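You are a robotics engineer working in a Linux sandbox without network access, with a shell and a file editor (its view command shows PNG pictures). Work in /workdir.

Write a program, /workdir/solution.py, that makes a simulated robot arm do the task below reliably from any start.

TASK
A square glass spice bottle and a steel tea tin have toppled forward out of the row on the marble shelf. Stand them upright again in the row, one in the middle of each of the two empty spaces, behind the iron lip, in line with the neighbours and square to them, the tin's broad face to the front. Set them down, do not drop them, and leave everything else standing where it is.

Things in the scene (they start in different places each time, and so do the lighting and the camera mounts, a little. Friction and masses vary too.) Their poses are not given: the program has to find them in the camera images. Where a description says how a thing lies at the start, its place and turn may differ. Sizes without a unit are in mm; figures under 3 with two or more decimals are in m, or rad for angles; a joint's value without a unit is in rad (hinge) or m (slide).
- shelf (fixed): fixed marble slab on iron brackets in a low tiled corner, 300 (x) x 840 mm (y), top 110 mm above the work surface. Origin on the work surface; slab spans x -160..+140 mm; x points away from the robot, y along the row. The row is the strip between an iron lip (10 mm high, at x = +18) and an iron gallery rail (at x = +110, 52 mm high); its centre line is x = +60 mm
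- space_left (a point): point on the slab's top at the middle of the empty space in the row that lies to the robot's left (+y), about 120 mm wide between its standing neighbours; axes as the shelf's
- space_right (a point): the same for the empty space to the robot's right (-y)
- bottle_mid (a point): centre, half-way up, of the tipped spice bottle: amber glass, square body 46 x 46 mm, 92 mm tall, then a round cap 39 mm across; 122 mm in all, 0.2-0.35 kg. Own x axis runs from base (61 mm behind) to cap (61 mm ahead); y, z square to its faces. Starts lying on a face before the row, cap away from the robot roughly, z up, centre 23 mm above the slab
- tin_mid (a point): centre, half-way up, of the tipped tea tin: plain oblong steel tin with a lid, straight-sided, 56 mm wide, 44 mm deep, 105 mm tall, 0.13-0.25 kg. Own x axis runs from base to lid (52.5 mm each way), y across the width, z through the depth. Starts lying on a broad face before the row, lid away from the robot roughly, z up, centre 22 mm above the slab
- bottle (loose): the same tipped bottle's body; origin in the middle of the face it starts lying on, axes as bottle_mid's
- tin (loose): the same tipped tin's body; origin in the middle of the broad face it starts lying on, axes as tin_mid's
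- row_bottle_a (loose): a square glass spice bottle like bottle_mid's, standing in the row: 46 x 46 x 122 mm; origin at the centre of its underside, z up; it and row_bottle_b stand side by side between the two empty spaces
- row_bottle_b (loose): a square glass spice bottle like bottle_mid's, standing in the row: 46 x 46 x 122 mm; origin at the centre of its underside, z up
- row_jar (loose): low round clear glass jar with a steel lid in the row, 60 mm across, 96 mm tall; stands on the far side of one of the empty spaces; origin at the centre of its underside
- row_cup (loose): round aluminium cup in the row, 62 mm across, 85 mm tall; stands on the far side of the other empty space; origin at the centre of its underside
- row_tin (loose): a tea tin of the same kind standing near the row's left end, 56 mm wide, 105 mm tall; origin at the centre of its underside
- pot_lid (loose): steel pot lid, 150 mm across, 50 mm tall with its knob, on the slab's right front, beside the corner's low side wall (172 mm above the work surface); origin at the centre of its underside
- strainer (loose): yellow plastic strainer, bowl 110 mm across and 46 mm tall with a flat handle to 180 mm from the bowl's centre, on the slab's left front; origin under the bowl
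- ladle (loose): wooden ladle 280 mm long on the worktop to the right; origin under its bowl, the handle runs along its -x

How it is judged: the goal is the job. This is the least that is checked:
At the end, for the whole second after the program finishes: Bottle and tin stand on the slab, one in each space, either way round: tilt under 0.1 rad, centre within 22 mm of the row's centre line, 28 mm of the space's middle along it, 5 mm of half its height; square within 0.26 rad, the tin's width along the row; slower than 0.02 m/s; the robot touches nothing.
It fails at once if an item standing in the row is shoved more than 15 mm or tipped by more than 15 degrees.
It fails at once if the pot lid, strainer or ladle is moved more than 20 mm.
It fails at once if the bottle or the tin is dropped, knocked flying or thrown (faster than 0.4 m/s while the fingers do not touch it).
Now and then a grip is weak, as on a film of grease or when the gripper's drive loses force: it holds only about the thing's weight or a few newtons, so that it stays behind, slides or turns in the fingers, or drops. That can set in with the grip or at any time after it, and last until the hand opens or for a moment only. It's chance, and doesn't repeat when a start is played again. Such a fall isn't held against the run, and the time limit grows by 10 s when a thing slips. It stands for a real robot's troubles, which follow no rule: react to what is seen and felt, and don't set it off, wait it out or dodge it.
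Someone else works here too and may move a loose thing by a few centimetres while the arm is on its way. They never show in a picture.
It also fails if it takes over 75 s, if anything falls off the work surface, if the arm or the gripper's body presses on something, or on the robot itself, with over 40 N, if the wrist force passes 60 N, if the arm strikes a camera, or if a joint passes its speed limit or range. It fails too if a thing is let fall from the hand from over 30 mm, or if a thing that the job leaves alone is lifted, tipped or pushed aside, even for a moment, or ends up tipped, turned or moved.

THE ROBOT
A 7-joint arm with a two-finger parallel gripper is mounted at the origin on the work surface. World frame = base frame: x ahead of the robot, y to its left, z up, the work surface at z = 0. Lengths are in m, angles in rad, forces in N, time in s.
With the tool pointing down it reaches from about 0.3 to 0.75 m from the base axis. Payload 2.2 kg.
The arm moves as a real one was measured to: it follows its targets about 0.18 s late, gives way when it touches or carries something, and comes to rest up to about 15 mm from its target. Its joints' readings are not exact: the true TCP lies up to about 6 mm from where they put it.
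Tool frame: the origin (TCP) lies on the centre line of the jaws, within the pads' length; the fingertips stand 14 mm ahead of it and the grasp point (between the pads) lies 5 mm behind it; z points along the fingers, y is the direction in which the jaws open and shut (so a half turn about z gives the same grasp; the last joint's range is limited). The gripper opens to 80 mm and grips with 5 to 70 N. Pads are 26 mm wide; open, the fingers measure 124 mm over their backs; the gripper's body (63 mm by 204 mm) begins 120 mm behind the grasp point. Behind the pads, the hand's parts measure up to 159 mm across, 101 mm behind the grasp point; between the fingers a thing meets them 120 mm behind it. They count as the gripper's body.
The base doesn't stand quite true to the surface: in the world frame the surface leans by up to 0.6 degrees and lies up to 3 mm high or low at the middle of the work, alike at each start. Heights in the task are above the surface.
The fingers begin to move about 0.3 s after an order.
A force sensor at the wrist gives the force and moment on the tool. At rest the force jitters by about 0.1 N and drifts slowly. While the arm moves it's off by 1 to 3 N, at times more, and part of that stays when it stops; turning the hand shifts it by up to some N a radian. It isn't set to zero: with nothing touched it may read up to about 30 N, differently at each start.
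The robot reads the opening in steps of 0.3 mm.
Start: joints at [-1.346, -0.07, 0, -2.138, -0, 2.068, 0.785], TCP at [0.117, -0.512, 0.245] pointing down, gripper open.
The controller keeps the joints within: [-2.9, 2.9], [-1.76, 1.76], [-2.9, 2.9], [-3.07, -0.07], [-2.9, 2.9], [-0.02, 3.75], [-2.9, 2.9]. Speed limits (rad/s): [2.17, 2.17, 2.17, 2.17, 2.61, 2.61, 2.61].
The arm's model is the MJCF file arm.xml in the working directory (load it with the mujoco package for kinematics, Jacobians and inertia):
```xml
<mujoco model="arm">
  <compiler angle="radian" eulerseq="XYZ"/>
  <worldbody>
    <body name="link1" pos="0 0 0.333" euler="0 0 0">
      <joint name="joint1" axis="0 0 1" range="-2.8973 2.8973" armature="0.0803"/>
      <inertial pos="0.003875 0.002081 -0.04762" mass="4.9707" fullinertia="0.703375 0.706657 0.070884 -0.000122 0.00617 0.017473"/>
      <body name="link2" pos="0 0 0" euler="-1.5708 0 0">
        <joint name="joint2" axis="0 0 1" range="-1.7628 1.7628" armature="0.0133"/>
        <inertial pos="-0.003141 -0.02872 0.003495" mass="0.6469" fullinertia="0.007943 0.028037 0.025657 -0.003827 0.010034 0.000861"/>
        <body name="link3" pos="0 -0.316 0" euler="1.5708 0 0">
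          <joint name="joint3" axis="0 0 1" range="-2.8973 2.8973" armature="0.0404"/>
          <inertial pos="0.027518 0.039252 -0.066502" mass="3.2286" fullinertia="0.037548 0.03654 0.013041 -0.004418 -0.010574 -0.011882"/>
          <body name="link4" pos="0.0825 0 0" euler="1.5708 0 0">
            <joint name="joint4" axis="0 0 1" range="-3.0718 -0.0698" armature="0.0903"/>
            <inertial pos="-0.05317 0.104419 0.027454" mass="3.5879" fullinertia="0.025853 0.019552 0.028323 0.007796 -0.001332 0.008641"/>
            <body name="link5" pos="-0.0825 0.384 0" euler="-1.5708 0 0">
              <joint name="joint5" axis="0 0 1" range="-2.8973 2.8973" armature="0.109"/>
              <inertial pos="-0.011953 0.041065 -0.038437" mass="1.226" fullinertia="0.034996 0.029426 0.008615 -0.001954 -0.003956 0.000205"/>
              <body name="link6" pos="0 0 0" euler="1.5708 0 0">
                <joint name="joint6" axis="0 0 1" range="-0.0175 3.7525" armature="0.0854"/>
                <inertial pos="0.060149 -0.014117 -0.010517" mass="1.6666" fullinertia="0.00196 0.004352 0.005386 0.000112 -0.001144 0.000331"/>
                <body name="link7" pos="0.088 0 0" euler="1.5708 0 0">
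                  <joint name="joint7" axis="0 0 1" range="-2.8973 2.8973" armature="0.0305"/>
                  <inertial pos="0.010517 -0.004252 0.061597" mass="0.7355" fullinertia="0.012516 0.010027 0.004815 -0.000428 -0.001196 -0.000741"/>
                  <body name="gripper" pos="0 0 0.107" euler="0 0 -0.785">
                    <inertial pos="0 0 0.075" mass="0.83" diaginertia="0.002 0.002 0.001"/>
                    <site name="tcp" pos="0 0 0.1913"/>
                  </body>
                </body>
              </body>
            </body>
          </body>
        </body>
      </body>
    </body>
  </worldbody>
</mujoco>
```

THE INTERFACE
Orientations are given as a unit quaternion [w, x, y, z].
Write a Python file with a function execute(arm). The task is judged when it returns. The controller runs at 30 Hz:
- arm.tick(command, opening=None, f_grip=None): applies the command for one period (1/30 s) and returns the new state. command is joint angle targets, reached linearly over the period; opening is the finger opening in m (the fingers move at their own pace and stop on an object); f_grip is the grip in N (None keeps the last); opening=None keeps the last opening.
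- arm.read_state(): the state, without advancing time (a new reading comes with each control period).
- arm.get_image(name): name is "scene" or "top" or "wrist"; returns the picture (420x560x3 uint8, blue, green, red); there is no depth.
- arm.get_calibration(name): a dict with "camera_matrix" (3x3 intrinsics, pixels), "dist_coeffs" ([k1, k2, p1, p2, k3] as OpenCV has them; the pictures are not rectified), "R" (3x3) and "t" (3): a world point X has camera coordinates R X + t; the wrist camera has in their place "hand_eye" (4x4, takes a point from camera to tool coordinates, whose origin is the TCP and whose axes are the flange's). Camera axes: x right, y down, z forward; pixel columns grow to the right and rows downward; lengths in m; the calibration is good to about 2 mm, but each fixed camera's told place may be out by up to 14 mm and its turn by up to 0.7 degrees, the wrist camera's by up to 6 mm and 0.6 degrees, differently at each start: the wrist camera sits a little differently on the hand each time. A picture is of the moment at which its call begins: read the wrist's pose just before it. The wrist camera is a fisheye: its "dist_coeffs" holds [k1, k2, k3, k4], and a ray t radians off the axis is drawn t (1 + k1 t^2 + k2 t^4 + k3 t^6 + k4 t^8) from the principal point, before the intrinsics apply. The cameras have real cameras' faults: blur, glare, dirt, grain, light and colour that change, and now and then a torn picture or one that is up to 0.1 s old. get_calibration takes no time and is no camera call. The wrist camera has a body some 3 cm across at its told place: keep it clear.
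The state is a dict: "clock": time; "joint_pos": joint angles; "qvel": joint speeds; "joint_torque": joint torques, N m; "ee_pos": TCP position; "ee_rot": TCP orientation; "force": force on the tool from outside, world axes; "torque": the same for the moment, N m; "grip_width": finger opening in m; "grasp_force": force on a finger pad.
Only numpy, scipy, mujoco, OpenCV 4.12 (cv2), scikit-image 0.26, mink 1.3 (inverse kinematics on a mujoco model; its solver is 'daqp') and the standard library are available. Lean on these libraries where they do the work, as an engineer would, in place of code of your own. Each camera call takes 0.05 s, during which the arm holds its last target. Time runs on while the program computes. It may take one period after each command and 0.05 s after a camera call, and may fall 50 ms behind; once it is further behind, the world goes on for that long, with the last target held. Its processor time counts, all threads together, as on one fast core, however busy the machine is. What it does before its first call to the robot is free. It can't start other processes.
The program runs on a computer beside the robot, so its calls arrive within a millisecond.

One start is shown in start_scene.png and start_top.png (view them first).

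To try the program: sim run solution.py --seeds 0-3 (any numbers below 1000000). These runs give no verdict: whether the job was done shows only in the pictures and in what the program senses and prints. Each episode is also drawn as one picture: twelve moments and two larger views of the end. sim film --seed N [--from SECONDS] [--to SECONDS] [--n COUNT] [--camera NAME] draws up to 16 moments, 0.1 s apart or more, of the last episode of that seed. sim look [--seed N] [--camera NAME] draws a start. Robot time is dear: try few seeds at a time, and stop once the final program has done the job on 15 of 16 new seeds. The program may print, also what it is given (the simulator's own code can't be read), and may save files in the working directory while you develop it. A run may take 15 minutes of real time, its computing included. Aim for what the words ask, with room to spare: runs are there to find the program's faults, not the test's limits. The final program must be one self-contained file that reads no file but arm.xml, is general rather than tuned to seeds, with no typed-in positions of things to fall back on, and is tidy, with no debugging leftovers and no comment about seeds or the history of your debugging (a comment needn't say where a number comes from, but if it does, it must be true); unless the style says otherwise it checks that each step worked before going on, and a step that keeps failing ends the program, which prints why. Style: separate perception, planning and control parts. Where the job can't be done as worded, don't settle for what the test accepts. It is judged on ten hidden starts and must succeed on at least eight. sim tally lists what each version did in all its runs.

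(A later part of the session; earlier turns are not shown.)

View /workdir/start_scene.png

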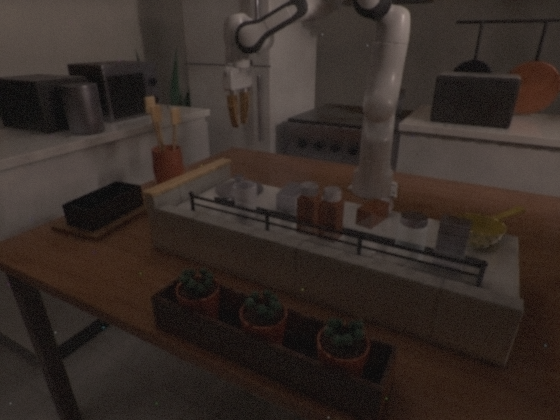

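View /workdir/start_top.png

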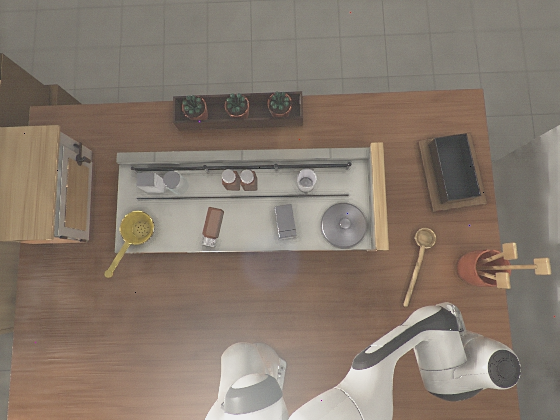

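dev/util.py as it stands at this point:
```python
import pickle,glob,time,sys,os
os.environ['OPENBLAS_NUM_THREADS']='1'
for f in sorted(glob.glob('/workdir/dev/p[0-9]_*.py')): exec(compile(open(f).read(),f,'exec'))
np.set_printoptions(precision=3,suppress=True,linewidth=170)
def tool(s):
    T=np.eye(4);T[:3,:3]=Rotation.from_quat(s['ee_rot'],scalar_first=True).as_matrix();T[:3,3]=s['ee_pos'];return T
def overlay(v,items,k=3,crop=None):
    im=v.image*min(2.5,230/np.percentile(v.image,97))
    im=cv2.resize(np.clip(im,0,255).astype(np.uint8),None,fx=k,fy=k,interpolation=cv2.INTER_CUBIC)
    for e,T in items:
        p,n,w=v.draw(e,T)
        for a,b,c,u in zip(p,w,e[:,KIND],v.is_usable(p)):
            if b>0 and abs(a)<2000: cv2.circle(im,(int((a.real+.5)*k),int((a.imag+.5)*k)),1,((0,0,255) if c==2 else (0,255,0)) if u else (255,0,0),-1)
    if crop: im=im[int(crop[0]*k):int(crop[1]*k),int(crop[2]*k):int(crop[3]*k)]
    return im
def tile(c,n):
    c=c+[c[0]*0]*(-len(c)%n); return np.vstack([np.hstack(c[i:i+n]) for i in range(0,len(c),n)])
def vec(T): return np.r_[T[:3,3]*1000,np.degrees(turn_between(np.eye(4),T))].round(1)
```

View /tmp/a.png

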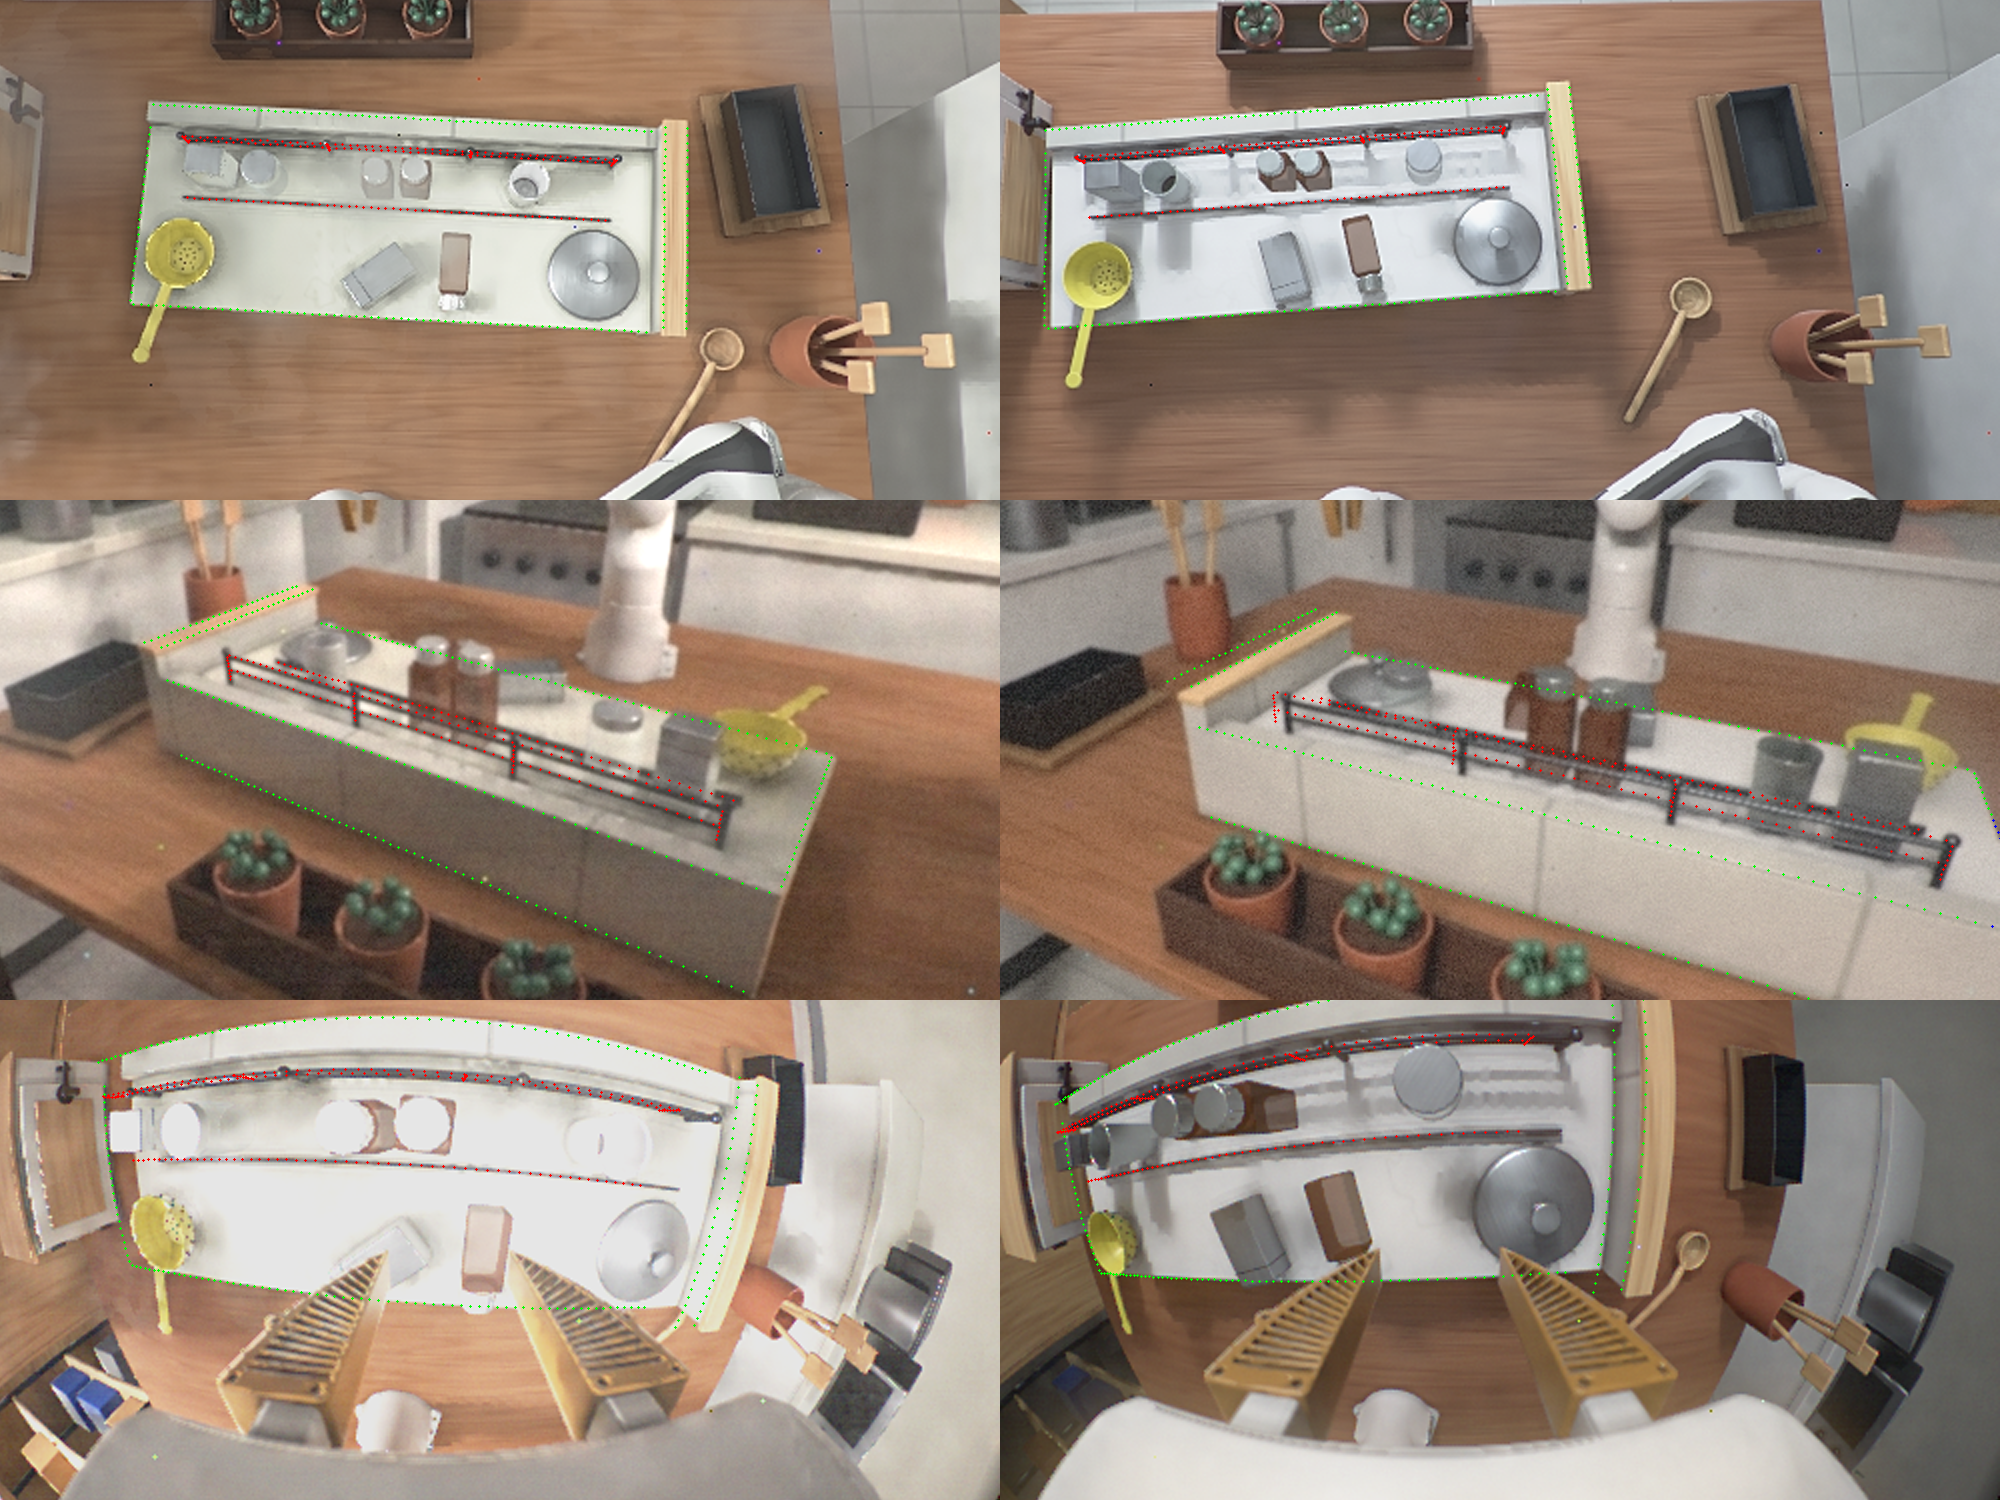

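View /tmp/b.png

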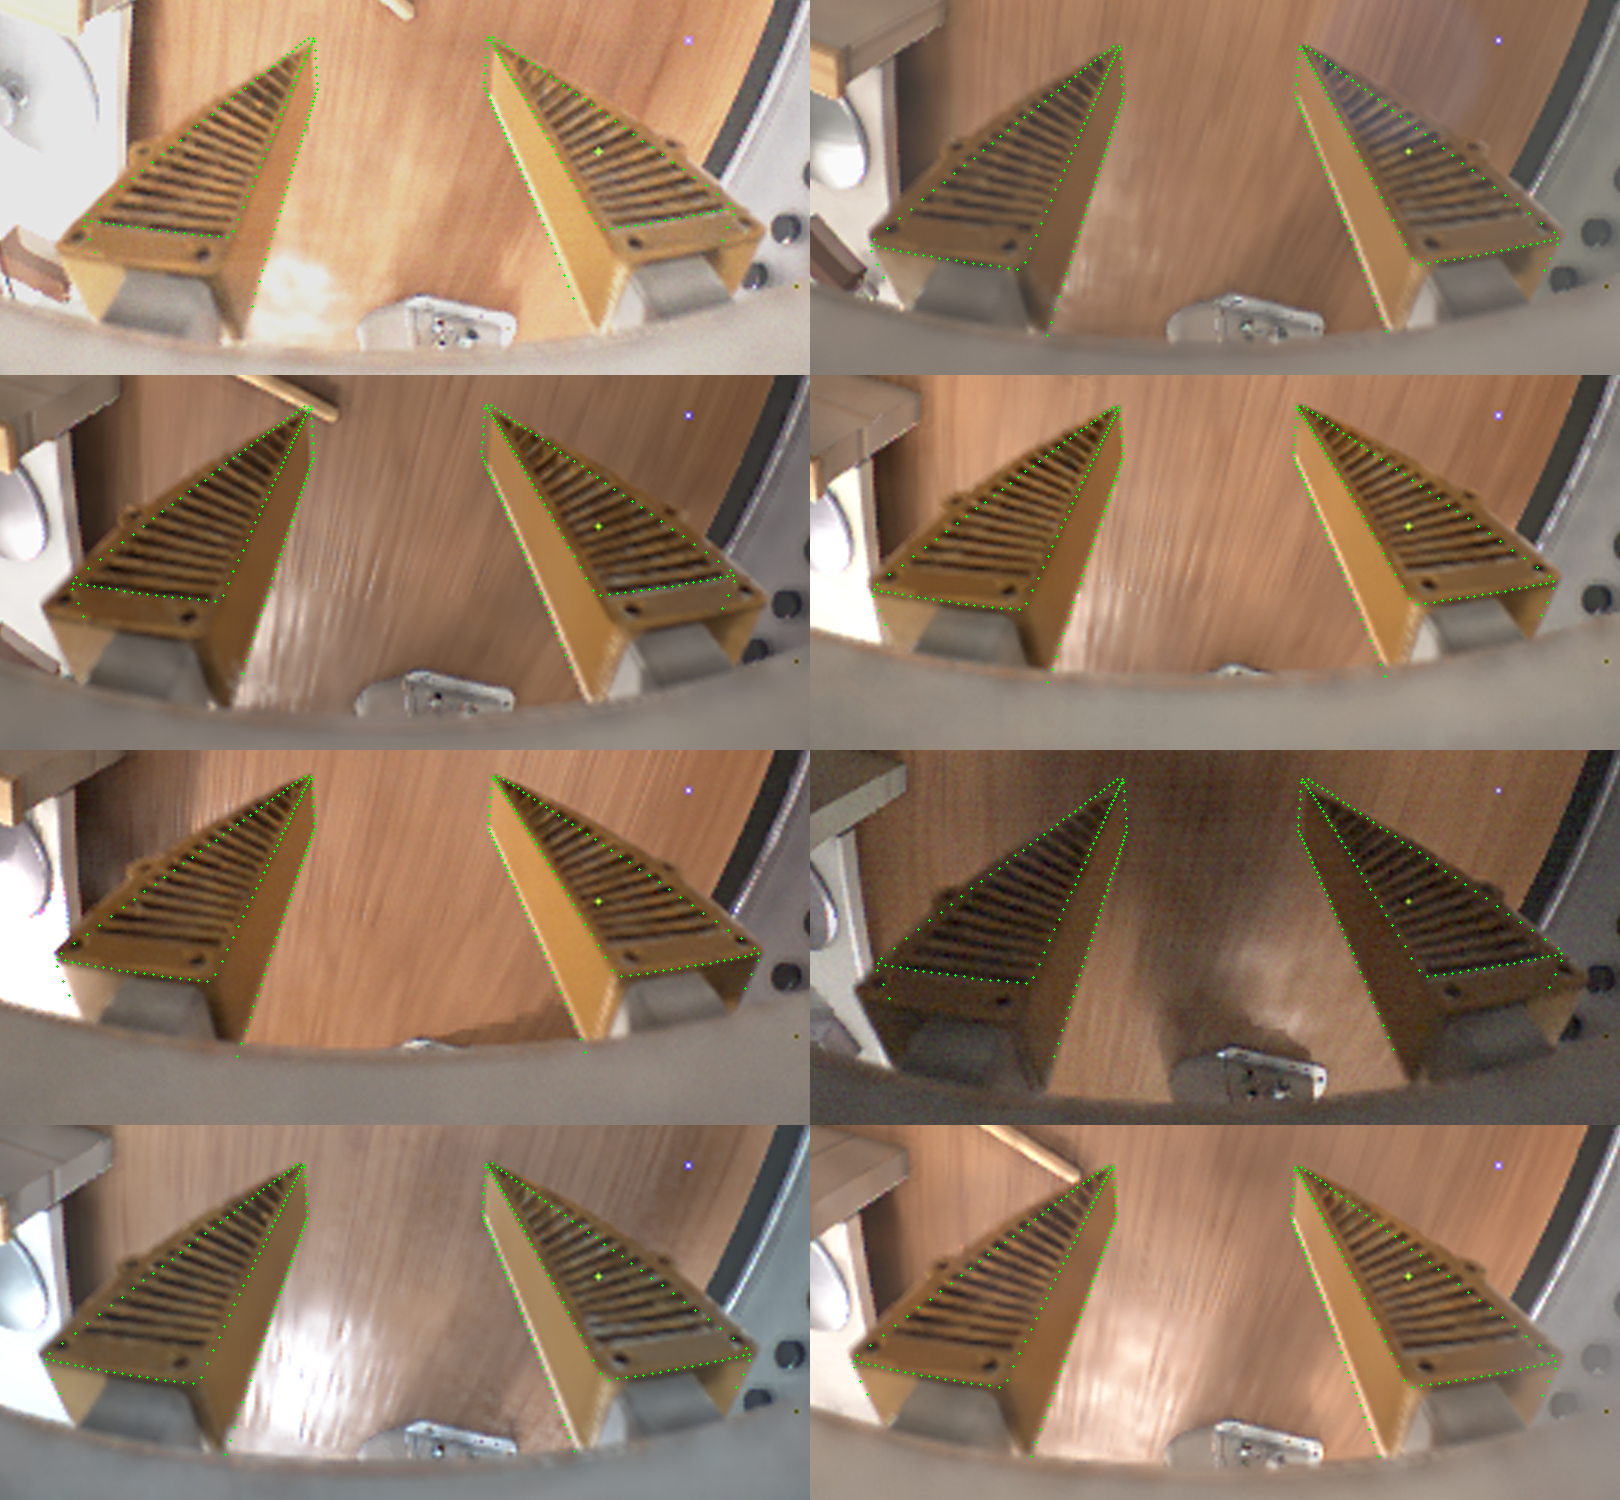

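```bash
cd /workdir; cat > dev/t2.py <<'E'
from util import *
g=dict(lipz=.005,r1=.052,r2=.027,wb=.174,wt=.015,wbf=.174,si=-.426,so=-.462,st=.062,py=.35,pm=.1167,sf=-.163,sb=.178,ft=0.,le=.42,sbase=-.422)
def lines(g):
    L=lambda a,b,k,*f,sp=.012:line_edges(a,b,k,*f,spacing=sp)
    return dict(ft=L((-.16+g['ft'],-.42,0),(-.16+g['ft'],.42,0),0),le=L((-.16,g['le'],0),(.14,g['le'],0),0),lipz=L((.018,-.35,g['lipz']),(.018,.35,g['lipz']),2),
      r1=L((.11,-.35,g['r1']),(.11,.35,g['r1']),2),r2=L((.11,-.35,g['r2']),(.11,.35,g['r2']),2,X,X),wb=L((g['wb'],-.42,g['wt']),(g['wb'],.42,g['wt']),0),
      wbf=L((g['wbf'],-.42,-.11),(g['wbf'],.42,-.11),0,X,X),si=L((-.16,g['si'],g['st']),(.17,g['si'],g['st']),0),so=L((-.16,g['so'],g['st']),(.17,g['so'],g['st']),0),
      sbase=L((-.16,g['sbase'],0),(.14,g['sbase'],0),0),
      py=np.vstack([L((.11,k*g['py'],.01),(.11,k*g['py'],.048),2,sp=.005) for k in(-1,1)]),pm=np.vstack([L((.11,k*g['pm'],.01),(.11,k*g['pm'],.048),2,sp=.005) for k in(-1,1)]),
      sf=L((g['sf'],g['si'],g['st']),(g['sf'],g['so'],g['st']),0),sb=L((g['sb'],g['si'],g['st']),(g['sb'],g['so'],g['st']),0))
E=lambda g:np.vstack(list(lines(g).values()))
V=[]
for f,y0 in [('112226',-.017),('81738',-.028)]:
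    cal,sh,log=pickle.load(open(f'data/probe_{f}.pkl','rb'))
    cams={n:Camera(c) for n,c in cal.items()}
    top=View(cams['top'],[s[2] for s in sh[:3]],cams['top'].mount)
    c=search(E(g),[pose((.52,0,.11),a*Z) for a in steps(.2,.015)],grid(steps(.1,.005),steps(.25,.008)),[top],3)
    T,sc=best_fit(E(g),c,[top],[.02,.02,.008,.005,.005,.03]);top.pose=inverse(T)@top.pose;V.append(top)
    v=View(cams['scene'],[s[2] for s in sh[3:6]],inverse(T)@cams['scene'].mount)
    c=search(E(g),[pose()],grid(steps(.05,.003),steps(.05,.003))@v.pose[:3,:3].T,[v],6)
    D,sc=best_fit(E(g),c,[v],[.015]*3+[.01]*3);v.pose=inverse(D)@v.pose;V.append(v)
    for i in (7,11,15,19,23):
        v=View(cams['wrist'],[sh[i][2]]*3,inverse(T)@tool(sh[i][1])@cams['wrist'].mount)
        c=search(E(g),[pose(p) for p in grid(steps(.03,.005),[y0])],np.zeros((1,3)),[v],3)
        D,sc=best_fit(E(g),c,[v],[.01]*3+[.01]*3,v.pose);v.kin=v.pose;v.pose=inverse(D)@v.pose;V.append(v)
I=np.eye(4)
for it in range(7):
    for k,ps in [('lipz',['lipz']),('r2',['r2']),('wb',['wb','wt']),('wbf',['wbf']),('si',['si']),('so',['so']),('sbase',['sbase']),('py',['py']),('pm',['pm']),('sf',['sf']),('sb',['sb'])]+([(k,[k]) for k in('ft','le','r1')]+[('so',['so','st'])] if it==6 else []):
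        best=max([{**g,**{p:g[p]+x for p,x in zip(ps,d)}} for d in itertools.product(*[steps(.008,.001)]*len(ps))],key=lambda h:match(lines(h)[k],I,V));g=best
    for v in V:
        D=refine(E(g),I,[v],[.01]*6,v.pose);v.pose=inverse(D)@v.pose
    print({k:round(x*1000) for k,x in g.items()},np.array([match(E(g),I,[v]) for v in V]))
for k,e in lines(g).items(): print(k,np.array([match(e,I,[v]) for v in V]).round(1))
for v in V:
    if hasattr(v,'kin'): print((v.pose-v.kin)[:3,3]*1000,np.degrees(turn_between(v.kin,v.pose)))
cv2.imwrite('/tmp/a.png',tile([overlay(V[i],[(E(g),I)],2,(90,350,60,560)) for i in (0,7,1,8,3,10)],2))
# mean finger picture
ims=[]
for i,t in [(14,(1.4,-4.3,-1.7)),(16,(1.2,2.4,-4.8)),(17,(-.2,4.6,-1.3)),(19,(3.1,-.6,.4)),(20,(4.1,-1.9,.3))]:
    v=View(cams['wrist'],[cv2.imread(f'pics/look_{i}.png')]*3,cams['wrist'].mount@pose(np.array(t)/1000))
    zz,yy=np.meshgrid(np.arange(.02,-.16,-.0005),np.arange(-.1,.1,.0005),indexing='ij')
    p=v.pixels(np.stack([0*zz+.013,yy,zz],-1));ims.append(cv2.remap(v.image,p.real.astype('f'),p.imag.astype('f'),cv2.INTER_CUBIC))
    print([(z,max(steps(.04,.0005),key=lambda x:match(line_edges((x,-.06,z),(x,.06,z),0,spacing=.002),I,[v]))) for z in(-.125,-.13)])
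cv2.imwrite('/tmp/b.png',cv2.resize(tile(ims+[np.mean(ims,0)],3)*1.4,None,fx=1.5,fy=1.5))
E
python3 dev/t2.py
```

View /tmp/a.png

View /tmp/b.png

```text
{'lipz': 6, 'r1': 52, 'r2': 23, 'wb': 175, 'wt': 17, 'wbf': 173, 'si': -424, 'so': -462, 'st': 62, 'py': 352, 'pm': 115, 'sf': -166, 'sb': 178, 'ft': 0, 'le': 420, 'sbase': -421} [1.186 0.639 0.985 0.922 0.899 0.981 1.022 1.123 0.643 1.021 0.939 0.94  0.942 1.008]
{'lipz': 6, 'r1': 52, 'r2': 22, 'wb': 176, 'wt': 18, 'wbf': 172, 'si': -423, 'so': -462, 'st': 62, 'py': 352, 'pm': 115, 'sf': -165, 'sb': 179, 'ft': 0, 'le': 420, 'sbase': -421} [1.205 0.642 1.006 0.939 0.933 0.987 1.03  1.139 0.657 1.045 0.963 0.956 0.956 1.015]
{'lipz': 5, 'r1': 52, 'r2': 22, 'wb': 176, 'wt': 19, 'wbf': 171, 'si': -423, 'so': -462, 'st': 62, 'py': 351, 'pm': 114, 'sf': -165, 'sb': 179, 'ft': 0, 'le': 420, 'sbase': -422} [1.208 0.64  1.007 0.938 0.933 0.989 1.035 1.147 0.662 1.047 0.967 0.958 0.959 1.022]
{'lipz': 5, 'r1': 52, 'r2': 22, 'wb': 176, 'wt': 19, 'wbf': 171, 'si': -424, 'so': -462, 'st': 62, 'py': 351, 'pm': 114, 'sf': -165, 'sb': 179, 'ft': 0, 'le': 420, 'sbase': -421} [1.21  0.639 1.013 0.947 0.934 0.988 1.035 1.148 0.661 1.043 0.963 0.956 0.958 1.021]
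{'lipz': 6, 'r1': 52, 'r2': 22, 'wb': 176, 'wt': 20, 'wbf': 171, 'si': -424, 'so': -462, 'st': 62, 'py': 351, 'pm': 114, 'sf': -165, 'sb': 179, 'ft': 0, 'le': 420, 'sbase': -420} [1.214 0.638 1.018 0.951 0.933 0.99  1.038 1.153 0.656 1.046 0.97  0.961 0.964 1.026]
{'lipz': 5, 'r1': 52, 'r2': 22, 'wb': 176, 'wt': 20, 'wbf': 170, 'si': -424, 'so': -462, 'st': 62, 'py': 351, 'pm': 114, 'sf': -166, 'sb': 179, 'ft': 0, 'le': 420, 'sbase': -420} [1.213 0.639 1.018 0.951 0.932 0.989 1.037 1.151 0.656 1.044 0.97  0.961 0.963 1.025]
{'lipz': 5, 'r1': 44, 'r2': 22, 'wb': 176, 'wt': 20, 'wbf': 170, 'si': -424, 'so': -462, 'st': 62, 'py': 351, 'pm': 114, 'sf': -166, 'sb': 179, 'ft': -1, 'le': 421, 'sbase': -420} [1.239 0.744 1.04  0.94  0.942 0.955 1.06  1.217 0.694 1.077 1.001 0.995 0.996 1.092]
ft [1.4 0.5 1.2 0.9 0.9 0.9 1.2 1.3 0.6 1.3 1.  0.9 1.  1.2]
le [1.5 1.1 0.5 0.5 0.6 1.2 1.4 1.4 0.  0.4 0.4 0.4 0.5 1.2]
lipz [1.4 0.5 1.5 1.3 1.3 1.4 1.5 1.3 0.6 1.2 1.2 1.3 1.2 1.2]
r1 [0.8 0.8 0.6 0.4 0.5 0.3 0.5 0.8 0.5 0.5 0.4 0.3 0.3 0.5]
r2 [0.  1.  0.  0.  0.  0.  0.  0.  0.9 0.  0.  0.  0.  0. ]
wb [1.5 1.2 1.4 1.4 1.5 1.5 1.4 1.5 0.4 1.4 1.4 1.4 1.4 1.4]
wbf [0.  0.5 0.  0.  0.  0.  0.  0.  1.1 0.  0.  0.  0.  0. ]
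si [0.6 0.2 0.2 0.4 0.3 0.2 0.1 0.9 0.9 1.  1.  1.2 1.1 1.1]
so [1.6 0.7 1.4 1.4 1.2 1.1 1.1 1.5 1.2 1.4 1.4 1.2 1.4 1.2]
sbase [1.  0.3 1.1 1.  0.8 0.9 0.7 1.2 0.8 1.2 1.2 1.3 1.2 1.2]
py [0.3 0.8 0.7 0.7 0.8 0.6 0.8 0.4 0.8 0.5 0.6 0.7 0.8 0.7]
pm [-0.   0.6  0.3  0.2  0.3  0.4  0.5  0.2  0.7  0.2  0.4  0.4  0.4  0.3]
sf [1.3 0.7 1.4 1.4 1.2 0.2 1.2 1.4 1.  1.4 1.2 0.6 1.2 0.2]
sb [ 1.4  1.   1.5  1.4  1.4  1.4  1.4  1.5 -0.1  1.4  1.6  1.4  1.5  1.4]
[10.375  0.976 -2.59 ] [ 1.502 -0.598 -1.033]
[11.305  1.543 -2.61 ] [ 1.393 -0.428 -1.372]
[12.957  2.938 -2.46 ] [ 1.283  0.011 -1.432]
[10.946  3.593 -1.929] [ 1.232 -0.082 -1.419]
[ 9.517  4.068 -1.626] [ 1.285 -0.029 -1.087]
[-0.97  18.425 -8.477] [ 1.41   0.078 -0.64 ]
[-5.021 17.797 -9.693] [ 1.397 -0.239 -0.914]
[ -4.683  18.018 -10.163] [ 1.417  0.08  -0.928]
[ -5.854  17.482 -10.154] [ 1.439  0.214 -0.931]
[-4.8   18.504 -9.325] [ 1.479  0.525 -0.677]
[(-0.125, np.float64(0.0145)), (-0.13, np.float64(0.022))]
[(-0.125, np.float64(0.014)), (-0.13, np.float64(0.0205))]
[(-0.125, np.float64(0.0145)), (-0.13, np.float64(0.021))]
[(-0.125, np.float64(0.0135)), (-0.13, np.float64(0.021))]
[(-0.125, np.float64(0.0135)), (-0.13, np.float64(0.021))]
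[ WARN:0@19.812] global loadsave.cpp:1063 imwrite_ Unsupported depth image for selected encoder is fallbacked to CV_8U.
```

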